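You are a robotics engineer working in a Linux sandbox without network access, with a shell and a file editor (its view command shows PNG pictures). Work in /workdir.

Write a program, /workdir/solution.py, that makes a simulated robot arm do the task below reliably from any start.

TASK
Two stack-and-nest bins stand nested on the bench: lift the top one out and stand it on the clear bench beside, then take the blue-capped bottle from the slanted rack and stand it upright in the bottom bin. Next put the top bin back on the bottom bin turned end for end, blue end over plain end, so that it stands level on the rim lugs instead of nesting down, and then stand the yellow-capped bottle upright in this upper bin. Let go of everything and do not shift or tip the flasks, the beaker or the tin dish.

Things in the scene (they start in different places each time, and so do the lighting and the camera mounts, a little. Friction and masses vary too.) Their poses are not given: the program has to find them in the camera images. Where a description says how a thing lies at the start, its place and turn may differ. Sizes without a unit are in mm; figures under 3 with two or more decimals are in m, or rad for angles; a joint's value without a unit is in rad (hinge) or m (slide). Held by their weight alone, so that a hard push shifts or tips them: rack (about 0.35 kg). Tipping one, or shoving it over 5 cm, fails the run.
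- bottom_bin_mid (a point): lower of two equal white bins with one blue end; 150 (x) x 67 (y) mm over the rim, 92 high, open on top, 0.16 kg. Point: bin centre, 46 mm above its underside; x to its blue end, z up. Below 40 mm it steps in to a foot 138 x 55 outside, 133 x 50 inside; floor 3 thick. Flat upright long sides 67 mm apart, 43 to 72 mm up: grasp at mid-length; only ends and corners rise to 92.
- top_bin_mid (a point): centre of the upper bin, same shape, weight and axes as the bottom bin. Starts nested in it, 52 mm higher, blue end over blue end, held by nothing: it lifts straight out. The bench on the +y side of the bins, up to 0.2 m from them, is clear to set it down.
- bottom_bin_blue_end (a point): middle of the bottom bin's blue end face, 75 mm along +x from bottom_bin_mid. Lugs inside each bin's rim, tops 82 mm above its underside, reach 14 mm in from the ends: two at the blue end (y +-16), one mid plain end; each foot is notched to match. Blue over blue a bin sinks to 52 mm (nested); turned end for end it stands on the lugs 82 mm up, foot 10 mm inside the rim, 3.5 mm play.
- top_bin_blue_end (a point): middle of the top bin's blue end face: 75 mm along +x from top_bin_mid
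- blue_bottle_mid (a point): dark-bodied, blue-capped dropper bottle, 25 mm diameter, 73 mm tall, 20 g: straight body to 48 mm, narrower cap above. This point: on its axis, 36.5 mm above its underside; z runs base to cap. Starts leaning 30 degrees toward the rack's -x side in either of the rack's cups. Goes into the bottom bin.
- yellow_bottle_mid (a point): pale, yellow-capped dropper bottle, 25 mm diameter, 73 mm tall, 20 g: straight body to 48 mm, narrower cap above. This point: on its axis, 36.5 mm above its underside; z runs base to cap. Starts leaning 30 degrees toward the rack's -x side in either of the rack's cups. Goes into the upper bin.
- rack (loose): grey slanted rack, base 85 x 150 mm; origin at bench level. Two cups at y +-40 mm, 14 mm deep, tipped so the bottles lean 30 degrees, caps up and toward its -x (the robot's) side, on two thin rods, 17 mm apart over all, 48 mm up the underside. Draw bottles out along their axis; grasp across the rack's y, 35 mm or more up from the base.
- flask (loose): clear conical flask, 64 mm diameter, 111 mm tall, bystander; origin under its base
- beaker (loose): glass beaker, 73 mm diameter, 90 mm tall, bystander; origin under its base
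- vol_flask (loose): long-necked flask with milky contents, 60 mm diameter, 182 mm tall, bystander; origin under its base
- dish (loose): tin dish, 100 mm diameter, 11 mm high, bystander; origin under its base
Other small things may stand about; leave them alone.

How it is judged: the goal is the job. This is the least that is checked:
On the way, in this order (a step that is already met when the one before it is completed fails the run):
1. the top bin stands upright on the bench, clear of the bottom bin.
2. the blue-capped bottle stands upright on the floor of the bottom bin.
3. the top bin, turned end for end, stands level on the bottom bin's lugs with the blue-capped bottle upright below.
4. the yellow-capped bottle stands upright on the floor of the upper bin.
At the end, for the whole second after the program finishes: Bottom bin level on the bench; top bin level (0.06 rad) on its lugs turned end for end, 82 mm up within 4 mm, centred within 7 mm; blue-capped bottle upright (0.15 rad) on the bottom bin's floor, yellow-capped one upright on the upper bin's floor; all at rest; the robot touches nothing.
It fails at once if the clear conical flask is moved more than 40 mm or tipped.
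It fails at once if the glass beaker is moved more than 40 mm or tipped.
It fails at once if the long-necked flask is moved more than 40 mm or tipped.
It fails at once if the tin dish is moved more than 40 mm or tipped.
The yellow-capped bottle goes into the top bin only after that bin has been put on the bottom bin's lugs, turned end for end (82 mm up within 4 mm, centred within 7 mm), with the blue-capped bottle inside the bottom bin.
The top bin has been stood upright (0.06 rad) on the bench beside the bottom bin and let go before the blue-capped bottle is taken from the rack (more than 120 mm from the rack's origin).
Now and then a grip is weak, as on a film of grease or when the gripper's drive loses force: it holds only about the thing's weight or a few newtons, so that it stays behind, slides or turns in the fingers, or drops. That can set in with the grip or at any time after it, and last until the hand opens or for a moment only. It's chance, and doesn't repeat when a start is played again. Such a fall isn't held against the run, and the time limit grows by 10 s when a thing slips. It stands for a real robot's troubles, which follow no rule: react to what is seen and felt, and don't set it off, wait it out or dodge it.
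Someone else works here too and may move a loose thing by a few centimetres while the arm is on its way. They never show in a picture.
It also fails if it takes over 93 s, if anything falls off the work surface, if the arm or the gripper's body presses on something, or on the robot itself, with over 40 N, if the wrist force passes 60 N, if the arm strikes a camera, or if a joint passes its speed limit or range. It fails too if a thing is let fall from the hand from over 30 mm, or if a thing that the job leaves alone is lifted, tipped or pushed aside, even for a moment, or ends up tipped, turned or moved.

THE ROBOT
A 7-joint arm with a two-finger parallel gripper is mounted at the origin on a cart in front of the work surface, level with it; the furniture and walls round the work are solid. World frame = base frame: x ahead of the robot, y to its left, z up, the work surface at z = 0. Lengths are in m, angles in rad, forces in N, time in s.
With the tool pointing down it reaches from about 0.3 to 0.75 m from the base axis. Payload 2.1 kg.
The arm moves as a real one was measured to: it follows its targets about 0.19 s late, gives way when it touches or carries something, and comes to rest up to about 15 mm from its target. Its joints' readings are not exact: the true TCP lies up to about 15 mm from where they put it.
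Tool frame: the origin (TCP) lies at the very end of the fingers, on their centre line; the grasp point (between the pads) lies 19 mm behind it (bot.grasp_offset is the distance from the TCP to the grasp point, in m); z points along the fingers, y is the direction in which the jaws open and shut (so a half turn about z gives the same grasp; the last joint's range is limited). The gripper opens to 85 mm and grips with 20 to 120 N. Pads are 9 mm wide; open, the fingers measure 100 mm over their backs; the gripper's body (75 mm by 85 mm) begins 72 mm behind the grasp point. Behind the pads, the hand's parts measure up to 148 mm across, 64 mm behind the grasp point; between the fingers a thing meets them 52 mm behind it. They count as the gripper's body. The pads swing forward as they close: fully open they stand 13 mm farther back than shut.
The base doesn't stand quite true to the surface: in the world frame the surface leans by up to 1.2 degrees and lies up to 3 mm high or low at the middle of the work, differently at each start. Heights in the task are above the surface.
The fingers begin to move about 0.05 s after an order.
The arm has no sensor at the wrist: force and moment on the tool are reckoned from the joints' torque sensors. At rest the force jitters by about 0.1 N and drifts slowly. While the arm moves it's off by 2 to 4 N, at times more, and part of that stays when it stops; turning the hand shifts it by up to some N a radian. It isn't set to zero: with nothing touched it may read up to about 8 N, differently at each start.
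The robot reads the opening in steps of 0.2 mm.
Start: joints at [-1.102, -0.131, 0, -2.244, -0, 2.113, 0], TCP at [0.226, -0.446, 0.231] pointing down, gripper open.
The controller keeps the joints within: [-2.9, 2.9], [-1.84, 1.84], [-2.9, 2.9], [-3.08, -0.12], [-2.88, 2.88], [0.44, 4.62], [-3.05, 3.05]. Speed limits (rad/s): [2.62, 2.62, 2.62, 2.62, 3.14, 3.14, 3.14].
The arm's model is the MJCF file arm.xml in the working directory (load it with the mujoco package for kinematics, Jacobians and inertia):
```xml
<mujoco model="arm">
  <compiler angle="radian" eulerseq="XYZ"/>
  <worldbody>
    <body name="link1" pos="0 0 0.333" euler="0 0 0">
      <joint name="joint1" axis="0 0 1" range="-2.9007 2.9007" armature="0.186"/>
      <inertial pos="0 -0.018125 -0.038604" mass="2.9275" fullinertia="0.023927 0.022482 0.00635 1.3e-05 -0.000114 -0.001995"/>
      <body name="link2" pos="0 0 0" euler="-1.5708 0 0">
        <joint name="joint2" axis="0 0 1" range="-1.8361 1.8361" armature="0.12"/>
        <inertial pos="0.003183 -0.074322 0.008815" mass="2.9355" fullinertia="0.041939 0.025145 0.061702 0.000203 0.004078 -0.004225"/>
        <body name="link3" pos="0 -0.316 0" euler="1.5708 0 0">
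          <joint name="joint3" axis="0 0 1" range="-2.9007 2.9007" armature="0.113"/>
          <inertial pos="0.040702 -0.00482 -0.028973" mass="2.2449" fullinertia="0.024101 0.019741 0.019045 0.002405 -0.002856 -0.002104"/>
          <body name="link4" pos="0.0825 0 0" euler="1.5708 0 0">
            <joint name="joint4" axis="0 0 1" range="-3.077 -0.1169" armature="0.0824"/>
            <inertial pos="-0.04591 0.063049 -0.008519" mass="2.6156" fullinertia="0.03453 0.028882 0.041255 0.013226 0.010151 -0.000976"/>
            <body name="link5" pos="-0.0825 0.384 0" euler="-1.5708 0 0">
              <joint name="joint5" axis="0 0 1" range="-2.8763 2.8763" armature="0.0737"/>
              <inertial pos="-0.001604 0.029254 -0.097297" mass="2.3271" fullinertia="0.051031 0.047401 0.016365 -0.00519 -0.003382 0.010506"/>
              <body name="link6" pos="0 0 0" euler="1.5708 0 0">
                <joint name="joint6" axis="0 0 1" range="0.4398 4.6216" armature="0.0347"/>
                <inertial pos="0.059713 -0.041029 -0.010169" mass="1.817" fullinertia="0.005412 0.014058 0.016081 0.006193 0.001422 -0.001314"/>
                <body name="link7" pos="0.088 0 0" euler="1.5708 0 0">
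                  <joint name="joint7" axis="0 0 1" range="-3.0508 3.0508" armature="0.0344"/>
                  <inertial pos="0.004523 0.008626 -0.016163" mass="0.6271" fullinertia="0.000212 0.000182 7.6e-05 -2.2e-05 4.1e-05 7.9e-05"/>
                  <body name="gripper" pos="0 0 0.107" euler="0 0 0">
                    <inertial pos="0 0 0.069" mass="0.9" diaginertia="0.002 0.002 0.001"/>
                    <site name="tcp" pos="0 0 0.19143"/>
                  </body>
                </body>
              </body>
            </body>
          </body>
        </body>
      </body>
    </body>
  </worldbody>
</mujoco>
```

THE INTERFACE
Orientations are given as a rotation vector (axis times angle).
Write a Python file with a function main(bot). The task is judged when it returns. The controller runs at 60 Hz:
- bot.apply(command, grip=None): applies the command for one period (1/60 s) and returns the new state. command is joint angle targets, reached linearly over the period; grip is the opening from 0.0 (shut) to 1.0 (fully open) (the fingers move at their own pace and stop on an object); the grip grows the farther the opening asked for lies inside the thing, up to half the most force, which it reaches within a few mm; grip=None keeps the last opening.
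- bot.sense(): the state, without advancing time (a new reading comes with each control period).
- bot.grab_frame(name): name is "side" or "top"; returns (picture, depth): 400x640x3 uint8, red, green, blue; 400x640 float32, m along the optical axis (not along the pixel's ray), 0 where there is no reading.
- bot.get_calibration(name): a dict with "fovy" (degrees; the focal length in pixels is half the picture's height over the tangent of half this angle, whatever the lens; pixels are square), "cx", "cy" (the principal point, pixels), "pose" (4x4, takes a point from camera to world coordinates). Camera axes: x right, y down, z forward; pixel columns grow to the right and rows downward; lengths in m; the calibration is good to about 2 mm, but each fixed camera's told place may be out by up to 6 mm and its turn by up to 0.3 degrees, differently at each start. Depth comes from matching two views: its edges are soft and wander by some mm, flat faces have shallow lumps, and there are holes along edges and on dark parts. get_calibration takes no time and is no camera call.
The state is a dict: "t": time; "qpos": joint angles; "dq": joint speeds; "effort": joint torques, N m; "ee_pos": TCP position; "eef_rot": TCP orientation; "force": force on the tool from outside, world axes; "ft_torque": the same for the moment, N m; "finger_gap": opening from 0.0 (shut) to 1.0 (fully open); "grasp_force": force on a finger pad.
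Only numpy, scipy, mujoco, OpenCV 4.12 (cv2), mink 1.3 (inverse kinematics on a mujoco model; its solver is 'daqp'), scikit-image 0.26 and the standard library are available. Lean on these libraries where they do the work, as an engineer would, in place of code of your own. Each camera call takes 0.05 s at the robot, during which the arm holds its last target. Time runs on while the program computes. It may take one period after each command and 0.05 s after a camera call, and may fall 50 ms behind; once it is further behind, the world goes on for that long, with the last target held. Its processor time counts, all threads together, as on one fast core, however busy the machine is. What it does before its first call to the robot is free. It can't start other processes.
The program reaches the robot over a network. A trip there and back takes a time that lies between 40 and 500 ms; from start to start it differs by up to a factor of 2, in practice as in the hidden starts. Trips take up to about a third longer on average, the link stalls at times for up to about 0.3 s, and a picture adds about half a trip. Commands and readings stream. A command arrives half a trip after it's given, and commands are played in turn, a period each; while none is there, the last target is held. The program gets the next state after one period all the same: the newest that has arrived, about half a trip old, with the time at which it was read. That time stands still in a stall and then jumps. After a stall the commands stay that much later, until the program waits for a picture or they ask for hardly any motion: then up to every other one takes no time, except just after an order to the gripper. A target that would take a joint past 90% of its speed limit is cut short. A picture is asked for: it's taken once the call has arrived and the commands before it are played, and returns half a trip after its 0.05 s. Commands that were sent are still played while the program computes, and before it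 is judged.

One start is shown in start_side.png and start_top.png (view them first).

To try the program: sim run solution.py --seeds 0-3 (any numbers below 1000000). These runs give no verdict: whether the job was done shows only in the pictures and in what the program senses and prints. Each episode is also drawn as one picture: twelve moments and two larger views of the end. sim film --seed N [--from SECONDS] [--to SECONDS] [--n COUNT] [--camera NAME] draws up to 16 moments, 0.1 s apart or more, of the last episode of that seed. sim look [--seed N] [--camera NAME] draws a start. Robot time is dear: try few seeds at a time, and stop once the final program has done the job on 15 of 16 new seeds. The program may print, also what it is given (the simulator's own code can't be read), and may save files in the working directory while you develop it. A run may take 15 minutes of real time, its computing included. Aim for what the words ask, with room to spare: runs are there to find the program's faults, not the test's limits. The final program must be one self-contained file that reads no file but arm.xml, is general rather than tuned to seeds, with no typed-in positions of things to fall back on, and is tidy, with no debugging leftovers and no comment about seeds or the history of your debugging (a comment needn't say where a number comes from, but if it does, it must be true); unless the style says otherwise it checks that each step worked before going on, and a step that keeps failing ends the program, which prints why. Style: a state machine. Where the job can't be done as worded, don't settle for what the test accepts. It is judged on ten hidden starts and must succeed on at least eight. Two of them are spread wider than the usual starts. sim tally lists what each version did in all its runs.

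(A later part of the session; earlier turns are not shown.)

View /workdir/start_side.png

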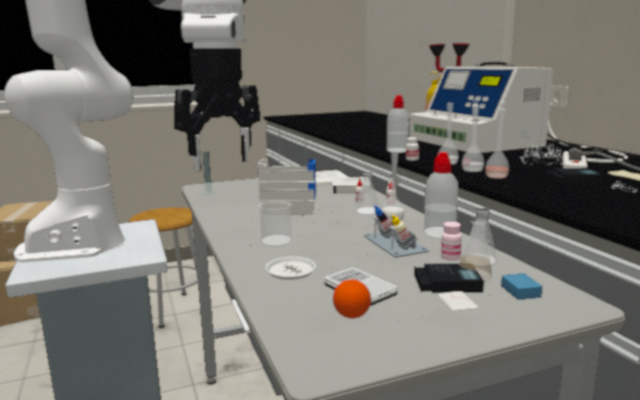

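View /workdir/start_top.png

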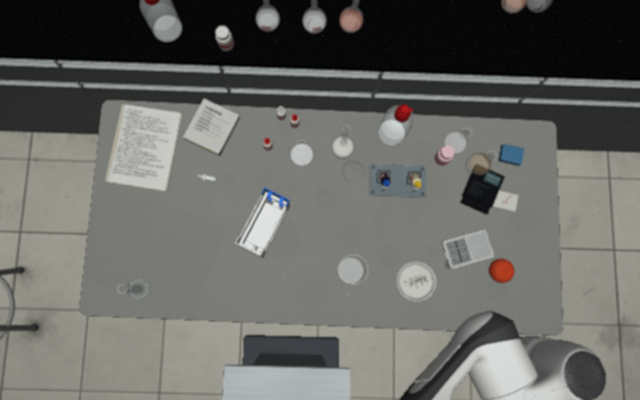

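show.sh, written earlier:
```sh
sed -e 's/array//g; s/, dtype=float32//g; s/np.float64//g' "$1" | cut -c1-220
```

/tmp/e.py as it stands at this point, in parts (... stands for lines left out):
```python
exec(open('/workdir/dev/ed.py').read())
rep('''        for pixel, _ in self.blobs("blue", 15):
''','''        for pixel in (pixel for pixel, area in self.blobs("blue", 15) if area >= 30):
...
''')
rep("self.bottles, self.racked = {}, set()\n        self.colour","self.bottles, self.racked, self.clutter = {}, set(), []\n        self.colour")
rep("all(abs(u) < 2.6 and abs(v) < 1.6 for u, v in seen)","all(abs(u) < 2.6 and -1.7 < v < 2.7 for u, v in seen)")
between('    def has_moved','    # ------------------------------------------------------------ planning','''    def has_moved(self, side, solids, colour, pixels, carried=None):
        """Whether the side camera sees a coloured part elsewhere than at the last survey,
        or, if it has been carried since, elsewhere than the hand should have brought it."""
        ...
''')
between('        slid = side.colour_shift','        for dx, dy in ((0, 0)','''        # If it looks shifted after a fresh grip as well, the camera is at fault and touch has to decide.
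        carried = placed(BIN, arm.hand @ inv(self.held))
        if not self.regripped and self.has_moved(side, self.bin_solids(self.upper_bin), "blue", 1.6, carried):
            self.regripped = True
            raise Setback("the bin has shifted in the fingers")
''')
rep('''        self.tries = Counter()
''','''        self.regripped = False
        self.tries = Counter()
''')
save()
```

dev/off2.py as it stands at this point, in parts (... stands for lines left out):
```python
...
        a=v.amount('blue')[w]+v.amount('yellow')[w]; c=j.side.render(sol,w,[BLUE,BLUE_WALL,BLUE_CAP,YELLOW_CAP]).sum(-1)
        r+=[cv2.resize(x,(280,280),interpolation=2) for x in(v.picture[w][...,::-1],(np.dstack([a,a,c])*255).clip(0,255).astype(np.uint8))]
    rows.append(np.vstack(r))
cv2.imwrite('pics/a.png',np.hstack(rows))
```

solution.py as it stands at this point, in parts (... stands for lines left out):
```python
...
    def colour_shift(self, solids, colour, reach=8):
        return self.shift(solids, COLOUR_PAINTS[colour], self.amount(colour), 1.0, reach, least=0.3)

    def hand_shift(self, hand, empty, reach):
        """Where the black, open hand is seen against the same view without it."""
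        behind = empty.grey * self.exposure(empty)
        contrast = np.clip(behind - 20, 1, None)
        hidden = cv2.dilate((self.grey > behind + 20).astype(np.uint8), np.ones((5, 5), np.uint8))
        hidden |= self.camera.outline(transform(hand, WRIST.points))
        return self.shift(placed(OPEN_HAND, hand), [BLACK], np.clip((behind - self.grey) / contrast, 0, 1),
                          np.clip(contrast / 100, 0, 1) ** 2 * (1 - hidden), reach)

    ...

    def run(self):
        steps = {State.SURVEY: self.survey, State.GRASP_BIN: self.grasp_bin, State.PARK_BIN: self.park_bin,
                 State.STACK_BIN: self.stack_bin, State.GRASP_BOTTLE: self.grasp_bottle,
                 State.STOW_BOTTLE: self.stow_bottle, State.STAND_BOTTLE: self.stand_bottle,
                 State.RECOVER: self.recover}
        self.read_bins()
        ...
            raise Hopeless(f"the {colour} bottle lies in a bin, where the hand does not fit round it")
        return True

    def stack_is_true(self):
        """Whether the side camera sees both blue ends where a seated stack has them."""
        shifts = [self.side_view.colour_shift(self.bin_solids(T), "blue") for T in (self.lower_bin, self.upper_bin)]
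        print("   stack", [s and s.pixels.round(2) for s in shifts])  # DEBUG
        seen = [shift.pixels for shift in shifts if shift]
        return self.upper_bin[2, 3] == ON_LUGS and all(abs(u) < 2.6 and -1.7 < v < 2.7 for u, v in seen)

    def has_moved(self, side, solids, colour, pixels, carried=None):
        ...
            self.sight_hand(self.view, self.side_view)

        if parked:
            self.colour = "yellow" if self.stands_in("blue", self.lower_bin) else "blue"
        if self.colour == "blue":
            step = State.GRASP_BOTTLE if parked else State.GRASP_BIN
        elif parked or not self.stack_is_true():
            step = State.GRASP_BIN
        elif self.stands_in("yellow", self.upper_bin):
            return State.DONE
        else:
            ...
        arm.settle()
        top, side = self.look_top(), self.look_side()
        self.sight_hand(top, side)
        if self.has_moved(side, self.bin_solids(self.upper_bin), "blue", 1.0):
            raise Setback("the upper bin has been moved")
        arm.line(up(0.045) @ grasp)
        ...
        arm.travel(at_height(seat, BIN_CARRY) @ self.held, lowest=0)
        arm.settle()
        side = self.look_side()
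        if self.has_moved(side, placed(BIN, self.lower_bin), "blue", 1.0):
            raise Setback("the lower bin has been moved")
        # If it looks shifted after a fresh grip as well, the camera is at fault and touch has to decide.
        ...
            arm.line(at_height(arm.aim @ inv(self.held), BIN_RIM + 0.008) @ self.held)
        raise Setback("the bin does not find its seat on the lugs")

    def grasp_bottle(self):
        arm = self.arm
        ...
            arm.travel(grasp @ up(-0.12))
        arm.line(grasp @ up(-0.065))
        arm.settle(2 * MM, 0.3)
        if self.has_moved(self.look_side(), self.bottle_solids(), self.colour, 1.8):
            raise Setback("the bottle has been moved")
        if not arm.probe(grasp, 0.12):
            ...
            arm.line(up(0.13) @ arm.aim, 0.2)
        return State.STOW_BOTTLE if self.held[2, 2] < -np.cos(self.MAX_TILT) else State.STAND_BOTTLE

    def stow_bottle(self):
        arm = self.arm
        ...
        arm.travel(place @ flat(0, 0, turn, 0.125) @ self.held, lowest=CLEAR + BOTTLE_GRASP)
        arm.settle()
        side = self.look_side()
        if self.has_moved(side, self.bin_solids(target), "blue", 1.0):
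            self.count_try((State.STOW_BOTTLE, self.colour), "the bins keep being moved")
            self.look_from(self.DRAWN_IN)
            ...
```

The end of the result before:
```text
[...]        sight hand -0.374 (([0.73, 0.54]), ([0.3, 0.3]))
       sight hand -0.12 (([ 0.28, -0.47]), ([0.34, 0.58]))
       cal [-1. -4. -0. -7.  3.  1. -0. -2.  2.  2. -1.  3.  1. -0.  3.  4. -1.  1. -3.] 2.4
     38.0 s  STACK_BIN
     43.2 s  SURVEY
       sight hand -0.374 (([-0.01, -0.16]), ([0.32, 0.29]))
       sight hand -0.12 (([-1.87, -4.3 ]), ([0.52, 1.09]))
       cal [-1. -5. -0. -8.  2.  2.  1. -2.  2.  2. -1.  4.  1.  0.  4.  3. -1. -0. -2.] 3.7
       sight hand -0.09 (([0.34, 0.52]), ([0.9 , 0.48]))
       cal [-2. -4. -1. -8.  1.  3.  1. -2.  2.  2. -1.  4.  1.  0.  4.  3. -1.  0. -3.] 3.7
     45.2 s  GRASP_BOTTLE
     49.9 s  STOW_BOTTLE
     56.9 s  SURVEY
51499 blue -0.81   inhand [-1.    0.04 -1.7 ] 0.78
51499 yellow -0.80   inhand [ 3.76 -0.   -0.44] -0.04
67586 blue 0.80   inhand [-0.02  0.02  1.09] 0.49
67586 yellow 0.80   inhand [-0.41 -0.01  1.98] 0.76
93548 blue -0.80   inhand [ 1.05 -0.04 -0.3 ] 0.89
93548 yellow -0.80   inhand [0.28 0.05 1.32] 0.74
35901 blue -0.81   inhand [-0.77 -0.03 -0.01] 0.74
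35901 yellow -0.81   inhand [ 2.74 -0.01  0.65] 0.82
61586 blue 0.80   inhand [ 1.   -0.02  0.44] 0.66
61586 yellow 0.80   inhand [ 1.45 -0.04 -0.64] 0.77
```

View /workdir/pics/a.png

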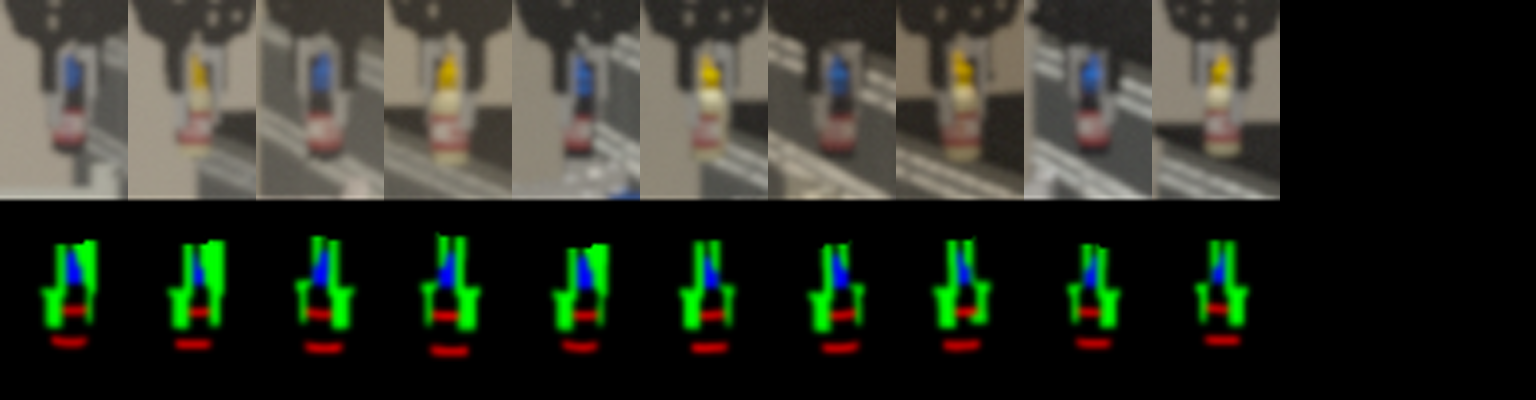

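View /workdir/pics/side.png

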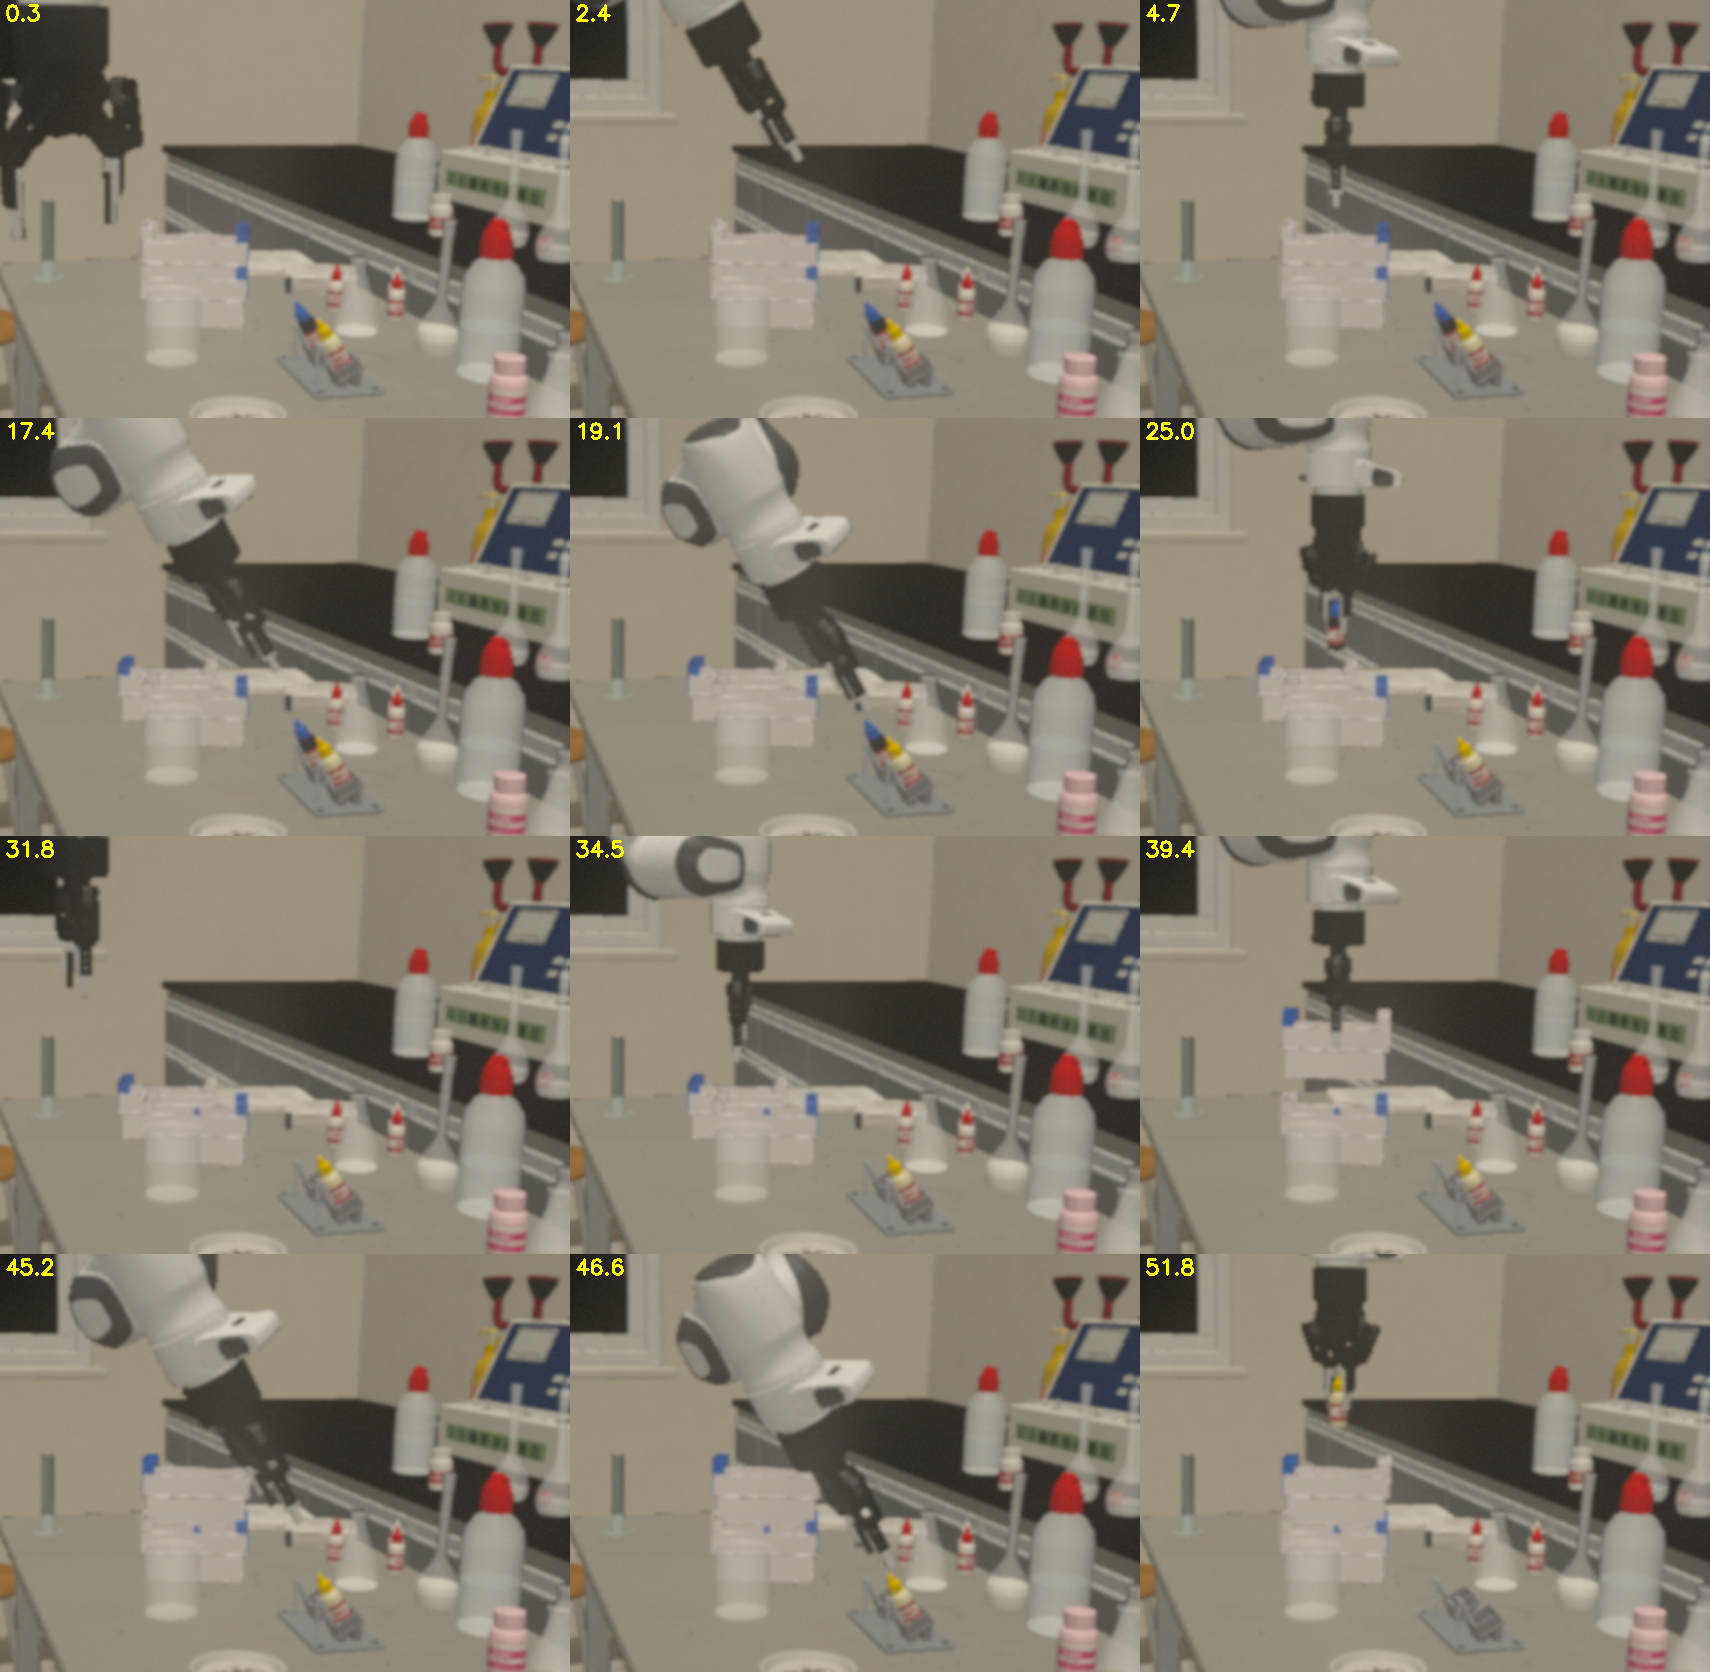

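```bash
cd /workdir && cat > /tmp/e.py <<'EOF'
exec(open('/workdir/dev/ed.py').read())
rep('''        behind = empty.grey * self.exposure(empty)
        contrast = np.clip(behind - 20, 1, None)
''','''        solids, behind = placed(OPEN_HAND, hand), empty.grey * self.exposure(empty)
        window = self.camera.window(solids, 0)
        covered = self.camera.render(solids, window, [BLACK])[..., 0] > 0.9
        black = np.quantile(self.grey[window][covered], 0.3) if covered.any() else 0
        contrast = np.clip(behind - black, 1, None)
''')
rep("return self.shift(placed(OPEN_HAND, hand), [BLACK], np.clip((behind","return self.shift(solids, [BLACK], np.clip((behind")
save()
EOF
python /tmp/e.py; cat > dev/be.py <<'EOF'
exec(open('dev/rp.py').read())
import io,contextlib
o=[]
for tag in sys.argv[1:]:
  R=load(tag); F=R['fr']; buf=io.StringIO()
  with contextlib.redirect_stdout(buf):
    j=Job(B(R),Kinematics()); j.read_bins(); j.read_bottles(); j.tie_cameras()
    for i,(n,s,f) in enumerate(F):
      if n=='top' and i>1 and i+1<len(F) and j.eye.hand(s['qpos'])[0,3]>.35: j.sight_hand(BenchView(j.top,f,s['qpos']),View(j.side,F[i+1][2],F[i+1][1]['qpos']))
    j.view=BenchView(j.top,F[-2][2],F[-2][1]['qpos']); j.read_bins()
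  print(tag,[l.split('array(')[1][:-3] if 'array' in l else None for l in buf.getvalue().split('\n') if 'hand -0.12' in l],[l.split(']')[-1] for l in buf.getvalue().split('\n') if 'cal' in l][-1])
  v=View(j.side,F[-1][2],F[-1][1]['qpos']); sol=placed(BIN,j.upper_bin)+placed(BIN,j.lower_bin)
  print('    ',[(s:=v.colour_shift(j.bin_solids(T),'blue')) and s.pixels.round(1) for T in (j.lower_bin,j.upper_bin)])
  p=j.side.project(transform(j.upper_bin,(0,0,0.02))).astype(int); w=np.s_[p[1]-36:p[1]+40,p[0]-38:p[0]+38]
  r=j.side.render(sol,w,[BLUE,BLUE_WALL,BACKGROUND]); r=np.dstack([r[...,0]+r[...,1],v.amount('blue',w),(1-r[...,2])*.5])*255
  o.append(cv2.resize(np.vstack([v.picture[w][...,::-1],r.astype(np.uint8)]),None,fx=5,fy=5,interpolation=2))
o+=[o[0]*0]*(-len(o)%4); cv2.imwrite('pics/a.png',np.vstack([np.hstack(o[i:i+4]) for i in range(0,len(o),4)]))
EOF
python dev/be.py 67586 61586 51499 93548 35901 64136 96453 12095
```

View /workdir/pics/a.png

```text
67586 ['[ 0.23, -1.88]', '[-0.07,  0.45]', '[0.05, 0.14]', '[ 0.22, -0.16]', '[-0.06,  0.25]']  1.9
     [array([-0.4,  1.1]), array([0.4, 2. ])]
61586 ['[-0.85, -1.42]', '[-0.01,  0.06]', '[-0.36,  0.33]', '[ 0.13, -0.23]', '[-0.2 ,  0.14]']  1.4
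     [array([-0. ,  0.1]), array([-0.1,  0.9])]
51499 ['[-0.22,  0.36]', '[-0.49,  0.3 ]', '[-0.04,  0.29]', '[-0.28, -0.19]', '[0.08, 0.61]']  0.9
     [array([-0.2,  0.3]), array([-0.2,  0.4])]
93548 ['[0.96, 1.16]', '[ 0.29, -0.39]', '[-0.08,  0.41]', '[ 0.43, -0.22]', '[0.14, 0.09]']  1.8
     [array([-1. ,  0.1]), array([-0.2, -0. ])]
35901 ['[ 0.99, -1.82]', '[-0.51,  0.05]', '[-0.12,  0.24]', '[-0.19, -0.19]']  1.0
     [None, array([0.7, 0.1])]
64136 ['[0.89, 2.37]', '[ 0.04, -0.1 ]', '[ 0.35, -0.33]', '[0.05, 0.25]', '[0.71, 0.88]']  1.8
     [array([-0.7, -0. ]), array([ 0.2, -0.1])]
96453 ['[ 1.24, -2.2 ]', '[ 0.12, -0.61]', '[0.03, 0.07]', '[-0.11, -0.16]', '[ 0.18, -0.22]']  1.1
     [array([-0.4,  0.3]), array([0.5, 0.8])]
12095 ['[ 0.27, -0.16]', '[ 0.3 , -0.31]', '[-0. ,  0.2]', '[-0.15, -0.24]', '[ 0.29, -0.2 ]']  0.8
     [array([-0.9,  0.7]), array([0.1, 0.4])]
```

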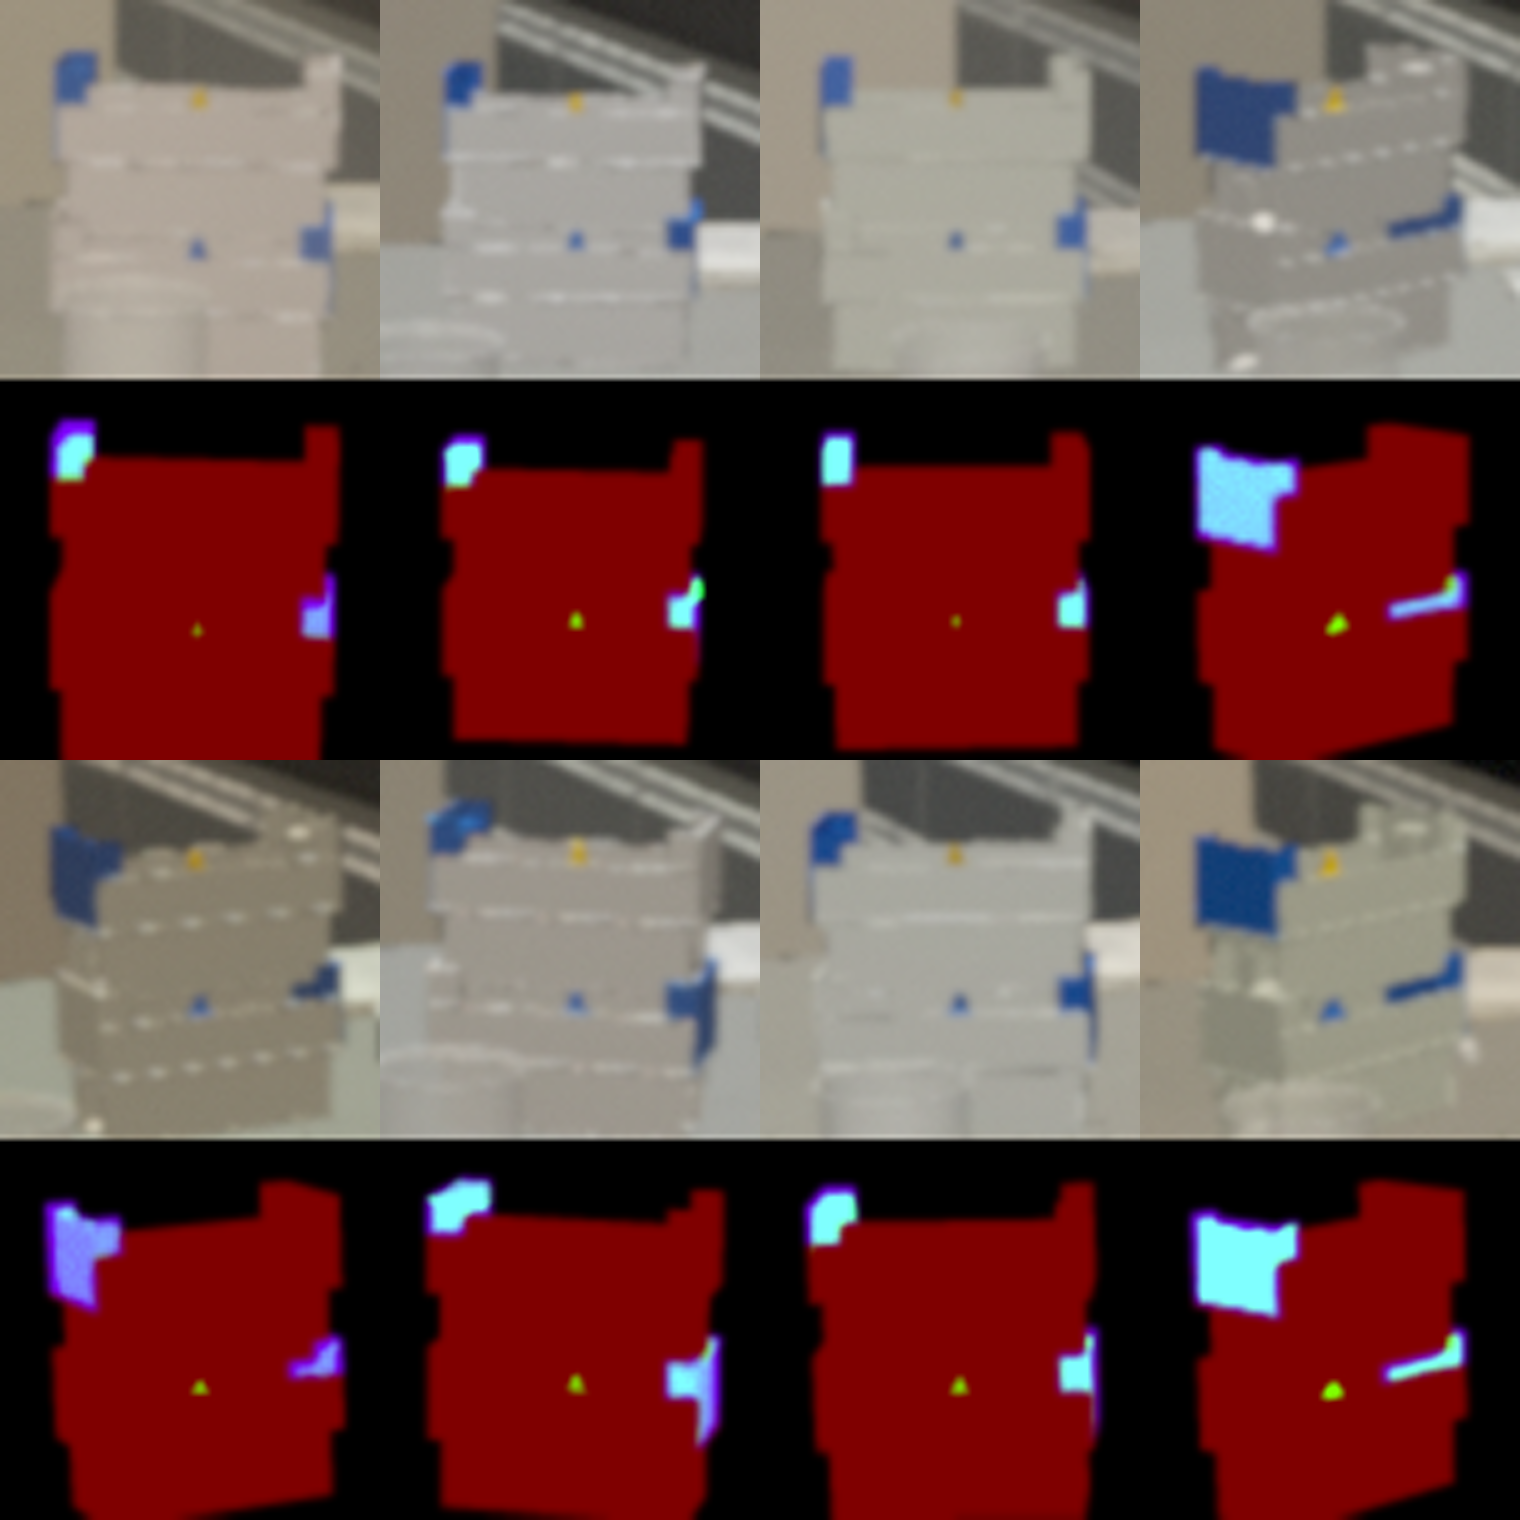

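```bash
cd /workdir && cat > /tmp/e.py <<'EOF'
exec(open('/workdir/dev/ed.py').read())
between('    def stack_is_true','    # ------------------------------------------------------------ planning','''    def stack_is_true(self):
        """Whether both cameras see the upper bin at the height of the lugs."""
        return (self.upper_bin[2, 3] == ON_LUGS
                and not self.side_view.sees_moved(self.bin_solids(self.upper_bin), "blue", 2.0, *self.parked_sight))

''')
rep('''    def hand_shift(self''','''    def sees_moved(self, solids, colour, pixels, earlier, earlier_solids=None):
        """Whether a coloured part lies otherwise off its model than in an earlier view that showed it."""
        before, now = earlier.colour_shift(earlier_solids or solids, colour), self.colour_shift(solids, colour)
        print("   moved", before and before.pixels.round(2), now and now.pixels.round(2))  # DEBUG
        return before is not None and (now is None or norm(now.pixels - before.pixels) > pixels)

    def hand_shift(self''')
rep('''self.has_moved(side, self.bin_solids(self.upper_bin), "blue", 1.0)''','''side.sees_moved(self.bin_solids(self.upper_bin), "blue", 1.2, self.side_view)''')
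rep('''self.has_moved(side, placed(BIN, self.lower_bin), "blue", 1.0)''','''side.sees_moved(placed(BIN, self.lower_bin), "blue", 1.2, self.side_view)''')
rep('''self.has_moved(side, self.bin_solids(self.upper_bin), "blue", 1.6, carried)''','''side.sees_moved(carried, "blue", 1.6, *self.parked_sight)''')
rep('''self.has_moved(self.look_side(), self.bottle_solids(), self.colour, 1.8)''','''self.look_side().sees_moved(self.bottle_solids(), self.colour, 1.8, self.side_view)''')
rep('''self.has_moved(side, self.bin_solids(target), "blue", 1.0)''','''side.sees_moved(self.bin_solids(target), "blue", 1.2, self.side_view)''')
rep('''            self.colour = "yellow" if self.stands_in("blue", self.lower_bin) else "blue"
''','''            self.colour = "yellow" if self.stands_in("blue", self.lower_bin) else "blue"
            self.parked_sight = (self.side_view, self.bin_solids(self.upper_bin))
''')
rep('''        elif parked or not self.stack_is_true():
            step = State.GRASP_BIN
''','''        elif parked:
            step = State.GRASP_BIN
        elif not self.stack_is_true():
            if lookout[2, 2] > -0.9:
                raise Setback("the stack looks wrong, or the arm hides it")
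            step = State.GRASP_BIN
''')
rep('''        self.regripped = False
''','''        self.parked_sight = None  # the side view of the parked bin, and its model
        self.regripped = False
''')
save()
EOF
python /tmp/e.py; cat > dev/inj.py <<'EOF'
# fault injection: the fingers are opened for a moment (or the program is fed a wrong pose) at a chosen point
import sys,json; sys.path.insert(0,'/workdir/dev')
exec(open('/workdir/dev/rec.py').read().replace('def main(','def rec_main('))
PLAN=json.load(open('/workdir/dev/plan.json'))
def main(bot):
    tag='%05d'%(int(bot.get_calibration('top')['pose'][0,3]*1e7)%100000); plan=PLAN[tag]; print('PLAN',plan)
    cur={'state':None,'n':0,'done':False,'colour':None,'left':0}
    for name in 'survey grasp_bin park_bin stack_bin grasp_bottle stow_bottle stand_bottle recover'.split():
        def w(name=name,f=getattr(S.Job,name)):
            def g(self):
                cur.update(state=name,n=0,colour=self.colour,job=self); return f(self)
            return g
        setattr(S.Job,name,w())
    old=P.apply
    def apply(s,c,g=None):
        if cur['state']==plan['state'] and cur['colour']==plan['colour'] and not cur['done'] and cur['job'].arm.gripping:
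            cur['n']+=1
            if cur['n']==plan['tick']: cur['left']=plan['len']; cur['done']=True; print('INJECT',s.b.sense()['t'],cur['job'].arm.hand[:3,3].round(3))
        if cur['left']>0: cur['left']-=1; g=plan['gap']/85
        return old(s,c,g)
    P.apply=apply
    rec_main(bot)
EOF
cat > dev/plan.json <<'EOF'
{"61586":{"state":"grasp_bottle","colour":"blue","tick":1,"len":70,"gap":32},
 "35901":{"state":"stow_bottle","colour":"blue","tick":55,"len":20,"gap":32},
 "93548":{"state":"grasp_bin","colour":"blue","tick":1,"len":60,"gap":74},
 "51499":{"state":"stow_bottle","colour":"yellow","tick":45,"len":20,"gap":32}}
EOF
cat > dev/brief.sh <<'EOF'
sh dev/show.sh out.txt | grep -v -e sight -e "cal " -e settle -e "   moved" -e "red 0.0$" -e "   grip" -e "   park" -e "   carry"
EOF
sim run dev/inj.py --seeds 7,8,9,11 > out.txt 2>&1; sh dev/brief.sh
```

```text
seed 7: ran (69.95 s, 1.99 s of it while the program computed)
  peaks (forces smoothed over 0.04 s; joint_speed as a share of its limit): {'wrist_N': 6.44, 'joint_speed': 0.67}
  printed:
    PLAN {'state': 'grasp_bottle', 'colour': 'blue', 'tick': 1, 'len': 70, 'gap': 32}
       bin [0.5247 0.1759 0.052 ] -0.367 0.94
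       rack [ 0.5968 -0.2357] -0.019 0.86
       bottles {'blue': (([ 0.605 , -0.1958,  0.0175]), ([-0.5 ,  0.01,  0.87])), 'yellow': (([ 0.6035, -0.2758,  0.0175]), ([-0.5 ,  0.01,  0.87]))}
      0.2 s  SURVEY
       bin [0.5247 0.1759 0.052 ] -0.365 0.94
       rack [ 0.5968 -0.2357] -0.021 0.86
       bottles {'blue': (([ 0.6051, -0.1959,  0.0175]), ([-0.5 ,  0.01,  0.87])), 'yellow': (([ 0.6034, -0.2759,  0.0175]), ([-0.5 ,  0.01,  0.87]))}
      2.1 s  GRASP_BIN
      7.2 s  PARK_BIN
       down [ 0.4 -0.3  1.7]
     13.9 s  SURVEY
       bin [0.4639 0.3587 0.    ] 2.776 0.93
       bin [0.5245 0.176  0.    ] -0.366 0.94
       rack [ 0.5968 -0.2357] -0.018 0.85
       bottles {'blue': (([ 0.605 , -0.1959,  0.0175]), ([-0.5 ,  0.01,  0.87])), 'yellow': (([ 0.6035, -0.2758,  0.0175]), ([-0.5 ,  0.01,  0.87]))}
     16.6 s  GRASP_BOTTLE
    INJECT 20.4583 [ 0.593 -0.195  0.04 ]
     21.5 s  STOW_BOTTLE
     21.9 s  setback: it slipped out of the fingers
     21.9 s  RECOVER
     23.3 s  SURVEY
       bin [0.4639 0.3586 0.    ] 2.777 0.92
       bin [0.5246 0.176  0.    ] -0.365 0.94
       rack [ 0.597  -0.2359] -0.03 0.87
       bottles {'blue': (([ 0.6058, -0.1961,  0.0175]), ([-0.5 ,  0.02,  0.87])), 'yellow': (([ 0.6033, -0.2761,  0.0175]), ([-0.5 ,  0.02,  0.87]))}
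     25.0 s  GRASP_BOTTLE
     31.5 s  STOW_BOTTLE
       inhand [ 0.91  0.   -2.89] 0.68
       down [ 0.4 -0.4 -1.6]
     38.5 s  SURVEY
       bin [0.4641 0.3586 0.    ] 2.776 0.92
       bin [0.5246 0.176  0.    ] -0.366 0.92
       rack [ 0.5963 -0.2369] -0.026 0.7
       bottles {'blue': (([0.5233, 0.1741, 0.003 ]), ([0., 0., 1.])), 'yellow': (([ 0.6028, -0.2771,  0.0175]), ([-0.5 ,  0.01,  0.87]))}
     40.7 s  GRASP_BIN
     47.0 s  STACK_BIN
       seat [-0.7 -0.4  0.5]
     52.5 s  SURVEY
       bin [0.5251 0.1763 0.082 ] 2.775 0.92
       rack [ 0.5963 -0.237 ] -0.028 0.7
       bottles {'yellow': (([ 0.6027, -0.2772,  0.0175]), ([-0.5 ,  0.01,  0.87]))}
     54.7 s  GRASP_BOTTLE
     59.3 s  STOW_BOTTLE
       inhand [ 1.01  0.   -2.93] 0.85
       down [ 0.6 -0.3 -2.1]
     66.0 s  SURVEY
       bin [0.5251 0.1762 0.082 ] 2.774 0.91
       bottles {'yellow': (([0.5258, 0.1763, 0.085 ]), ([0., 0., 1.]))}
    Done: both bottles stand in the restacked bins.
    TAG 61586 end 68.4833
seed 8: stopped at 58.83 s: the arm or the gripper's body pressed on something with over 40 N (58.83 s, 1.7 s of it while the program computed)
  peaks (forces smoothed over 0.04 s; joint_speed as a share of its limit): {'wrist_N': 12.96, 'joint_speed': 0.63}
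  printed:
    PLAN {'state': 'stow_bottle', 'colour': 'blue', 'tick': 55, 'len': 20, 'gap': 32}
       bin [0.5442 0.109  0.052 ] 0.098 0.95
       rack [ 0.5502 -0.2098] -0.119 0.9
       bottles {'blue': (([ 0.5624, -0.1709,  0.0175]), ([-0.5 ,  0.06,  0.87])), 'yellow': (([ 0.5529, -0.2504,  0.0175]), ([-0.5 ,  0.06,  0.87]))}
      0.3 s  SURVEY
       bin [0.5443 0.109  0.052 ] 0.099 0.95
       rack [ 0.5502 -0.2098] -0.118 0.9
       bottles {'blue': (([ 0.5624, -0.1709,  0.0175]), ([-0.5 ,  0.06,  0.87])), 'yellow': (([ 0.5529, -0.2504,  0.0175]), ([-0.5 ,  0.06,  0.87]))}
      2.6 s  GRASP_BIN
      7.8 s  PARK_BIN
       down [-0.3  0.   1.5]
     14.2 s  SURVEY
       bin [0.5439 0.1089 0.    ] 0.095 0.96
       bin [0.4991 0.2305 0.    ] -3.043 0.92
       rack [ 0.5502 -0.2097] -0.118 0.89
       bottles {'blue': (([ 0.5624, -0.1709,  0.0175]), ([-0.5 ,  0.06,  0.87])), 'yellow': (([ 0.5529, -0.2503,  0.0175]), ([-0.5 ,  0.06,  0.87]))}
     16.6 s  GRASP_BOTTLE
     21.3 s  STOW_BOTTLE
    INJECT 22.2 [ 0.506 -0.123  0.185]
     22.9 s  setback: it slipped out of the fingers
     22.9 s  RECOVER
     23.6 s  SURVEY
       bin [0.5439 0.1089 0.    ] 0.095 0.96
       bin [0.4991 0.2305 0.    ] -3.042 0.92
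       rack [ 0.5051 -0.1541] 0.606 0.45
       rack [ 0.5493 -0.2097] -0.113 0.75
       red 0.8948453
       bottles {'yellow': (([ 0.5523, -0.2503,  0.0175]), ([-0.5 ,  0.06,  0.87])), 'blue': (([ 0.5104, -0.1094,  0.0125]), ([-0.84, -0.54,  0.  ]))}
     25.5 s  GRASP_BOTTLE
     30.5 s  setback: the fingers met something on the way in
     30.5 s  RECOVER
     32.0 s  SURVEY
       bin [0.5439 0.1089 0.    ] 0.095 0.96
       bin [0.4991 0.2305 0.    ] -3.043 0.92
       rack [ 0.5046 -0.1552] 0.562 0.46
       rack [ 0.5494 -0.2097] -0.113 0.75
       red 0.93009263
       bottles {'yellow': (([ 0.5524, -0.2503,  0.0175]), ([-0.5 ,  0.06,  0.87])), 'blue': (([ 0.5104, -0.1092,  0.0125]), ([-0.84, -0.55,  0.  ]))}
     34.7 s  GRASP_BOTTLE
     42.9 s  STAND_BOTTLE
       down [ 4.4  0.  -6.1]
     57.2 s  SURVEY
     57.2 s  setback: the hand cannot reach there
     57.2 s  RECOVER
seed 9: ran (68.25 s, 1.96 s of it while the program computed)
  peaks (forces smoothed over 0.04 s; joint_speed as a share of its limit): {'wrist_N': 7.17, 'joint_speed': 0.66}
  printed:
    PLAN {'state': 'grasp_bin', 'colour': 'blue', 'tick': 1, 'len': 60, 'gap': 74}
       bin [0.4864 0.1357 0.052 ] 0.478 0.95
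       rack [ 0.5306 -0.2754] -0.266 0.88
       bottles {'blue': (([ 0.5273, -0.316 ,  0.0175]), ([-0.48,  0.13,  0.87])), 'yellow': (([ 0.5484, -0.2388,  0.0175]), ([-0.48,  0.13,  0.87]))}
      0.2 s  SURVEY
       bin [0.4864 0.1358 0.052 ] 0.473 0.95
       rack [ 0.5307 -0.2754] -0.262 0.88
       bottles {'blue': (([ 0.5276, -0.316 ,  0.0175]), ([-0.48,  0.13,  0.87])), 'yellow': (([ 0.5483, -0.2387,  0.0175]), ([-0.48,  0.13,  0.87]))}
      1.9 s  GRASP_BIN
    INJECT 6.2333 [0.487 0.136 0.086]
      6.9 s  PARK_BIN
      7.8 s  setback: it slipped out of the fingers
      7.8 s  RECOVER
      9.2 s  SURVEY
       bin [0.4872 0.1358 0.052 ] 0.479 0.95
       rack [ 0.5307 -0.2754] -0.262 0.88
       bottles {'blue': (([ 0.5276, -0.316 ,  0.0175]), ([-0.48,  0.13,  0.87])), 'yellow': (([ 0.5483, -0.2387,  0.0175]), ([-0.48,  0.13,  0.87]))}
     11.1 s  GRASP_BIN
     15.7 s  PARK_BIN
       down [-0.1  0.4  1.7]
     22.1 s  SURVEY
       bin [0.4862 0.3044 0.    ] -2.82 0.92
       bin [0.4862 0.1357 0.    ] 0.472 0.97
       rack [ 0.5306 -0.2754] -0.267 0.88
       bottles {'blue': (([ 0.5273, -0.3159,  0.0175]), ([-0.48,  0.13,  0.87])), 'yellow': (([ 0.5484, -0.2388,  0.0175]), ([-0.48,  0.13,  0.87]))}
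     25.0 s  GRASP_BOTTLE
     29.7 s  STOW_BOTTLE
       inhand [ 0.48  0.   -3.09] 0.86
       down [ 0.5  0.7 -0.1]
     36.9 s  SURVEY
       bin [0.4863 0.3044 0.    ] -2.82 0.92
       bin [0.4864 0.1356 0.    ] 0.468 0.96
       rack [ 0.5294 -0.2776] -0.266 0.81
       bottles {'blue': (([0.4859, 0.1324, 0.003 ]), ([0., 0., 1.])), 'yellow': (([ 0.5472, -0.2409,  0.0175]), ([-0.48,  0.13,  0.87]))}
     38.9 s  GRASP_BIN
     45.0 s  STACK_BIN
       seat [-0.7  0.   0.4]
     50.5 s  SURVEY
       bin [0.4869 0.1355 0.082 ] -2.675 0.94
       rack [ 0.5294 -0.2776] -0.266 0.8
       bottles {'yellow': (([ 0.5472, -0.241 ,  0.0175]), ([-0.48,  0.13,  0.87]))}
     52.7 s  GRASP_BOTTLE
     57.3 s  STOW_BOTTLE
       inhand [ 0.47  0.06 -3.05] 0.78
       down [0.6 0.5 0.2]
     64.5 s  SURVEY
       bin [0.487  0.1354 0.082 ] -2.676 0.93
       bottles {'yellow': (([0.4875, 0.1353, 0.085 ]), ([0., 0., 1.]))}
    Done: both bottles stand in the restacked bins.
    TAG 93548 end 66.775
seed 11: ran (67.19 s, 2.78 s of it while the program computed)
  peaks (forces smoothed over 0.04 s; joint_speed as a share of its limit): {'wrist_N': 10.05, 'joint_speed': 0.65}
  printed:
    PLAN {'state': 'stow_bottle', 'colour': 'yellow', 'tick': 45, 'len': 20, 'gap': 32}
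       bin [0.4592 0.1529 0.052 ] -0.247 0.95
       rack [ 0.5745 -0.2832] -0.158 0.88
       bottles {'blue': (([ 0.5882, -0.2448,  0.0175]), ([-0.49,  0.08,  0.87])), 'yellow': (([ 0.5756, -0.3238,  0.0175]), ([-0.49,  0.08,  0.87]))}
      0.3 s  SURVEY
       bin [0.4593 0.1529 0.052 ] -0.247 0.95
       rack [ 0.5745 -0.2831] -0.158 0.88
       bottles {'blue': (([ 0.5883, -0.2448,  0.0175]), ([-0.49,  0.08,  0.87])), 'yellow': (([ 0.5757, -0.3238,  0.0175]), ([-0.49,  0.08,  0.87]))}
      2.1 s  GRASP_BIN
      7.3 s  PARK_BIN
       down [-0.2 -0.2  1.7]
     13.6 s  SURVEY
       bin [0.4593 0.1528 0.    ] -0.248 0.94
       bin [0.4595 0.3069 0.    ] 2.895 0.92
       rack [ 0.5746 -0.2831] -0.157 0.88
       bottles {'blue': (([ 0.5882, -0.2448,  0.0175]), ([-0.49,  0.08,  0.87])), 'yellow': (([ 0.5758, -0.3238,  0.0175]), ([-0.49,  0.08,  0.87]))}
     16.2 s  GRASP_BOTTLE
     21.0 s  STOW_BOTTLE
       inhand [ 1.36  0.03 -2.64] 0.72
       down [ 0.4 -0.5 -0.6]
     28.1 s  SURVEY
       bin [0.4592 0.1528 0.    ] -0.25 0.93
       bin [0.4596 0.3069 0.    ] 2.896 0.92
       rack [ 0.5742 -0.2845] -0.158 0.87
       bottles {'blue': (([0.4578, 0.1512, 0.003 ]), ([0., 0., 1.])), 'yellow': (([ 0.5753, -0.3252,  0.0175]), ([-0.49,  0.08,  0.87]))}
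     30.1 s  GRASP_BIN
     36.1 s  STACK_BIN
       seat [-0.4 -0.3  0.2]
     41.6 s  SURVEY
       bin [0.4597 0.1534 0.082 ] 2.893 0.92
       rack [ 0.5742 -0.2845] -0.157 0.87
       bottles {'yellow': (([ 0.5753, -0.3252,  0.0175]), ([-0.49,  0.08,  0.87]))}
     44.0 s  GRASP_BOTTLE
     49.2 s  STOW_BOTTLE
    INJECT 49.9667 [ 0.506 -0.267  0.165]
     50.7 s  setback: it slipped out of the fingers
     50.7 s  RECOVER
     51.5 s  SURVEY
       bin [0.4596 0.1534 0.082 ] 2.893 0.92
       rack [ 0.4389 -0.0361] -0.171 0.42
       red 0.38159662
       bottles {'yellow': (([ 0.4731, -0.0778,  0.0125]), ([-1.  ,  0.07,  0.  ]))}
     53.2 s  GRASP_BOTTLE
     57.7 s  setback: the fingers met something on the way in
     57.7 s  RECOVER
     59.3 s  SURVEY
       bin [0.4597 0.1534 0.082 ] 2.893 0.91
       rack [ 0.4387 -0.036 ] -0.163 0.43
       red 0.39361903
       bottles {'yellow': (([ 0.4723, -0.0807,  0.0125]), ([-0.99,  0.12,  0.  ]))}
     61.4 s  GRASP_BOTTLE
     61.4 s  setback: the hand cannot reach there
     61.4 s  RECOVER
     62.5 s  SURVEY
       bin [0.4597 0.1534 0.082 ] 2.893 0.92
       rack [ 0.4389 -0.0361] -0.172 0.43
       red 0.39085296
       bottles {'yellow': (([ 0.4727, -0.0791,  0.0125]), ([-1. ,  0.1,  0. ]))}
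     63.4 s  GRASP_BOTTLE
     63.4 s  setback: the hand cannot reach there
     63.4 s  RECOVER
     64.5 s  SURVEY
       bin [0.4597 0.1534 0.082 ] 2.893 0.92
       rack [ 0.4396 -0.0364] -0.193 0.43
       red 0.3527539
       bottles {'yellow': (([ 0.473 , -0.0791,  0.0125]), ([-1.  ,  0.09,  0.  ]))}
    Stopped: GRASP_BOTTLE has been tried again and again without getting on.
    TAG 51499 end 65.75
seed 7 drawn, picture: /workdir/pics/film_25_7.png
seed 8 drawn, picture: /workdir/pics/film_25_8.png
seed 9 drawn, picture: /workdir/pics/film_25_9.png
seed 11 drawn, picture: /workdir/pics/film_25_11.png
4 run
```

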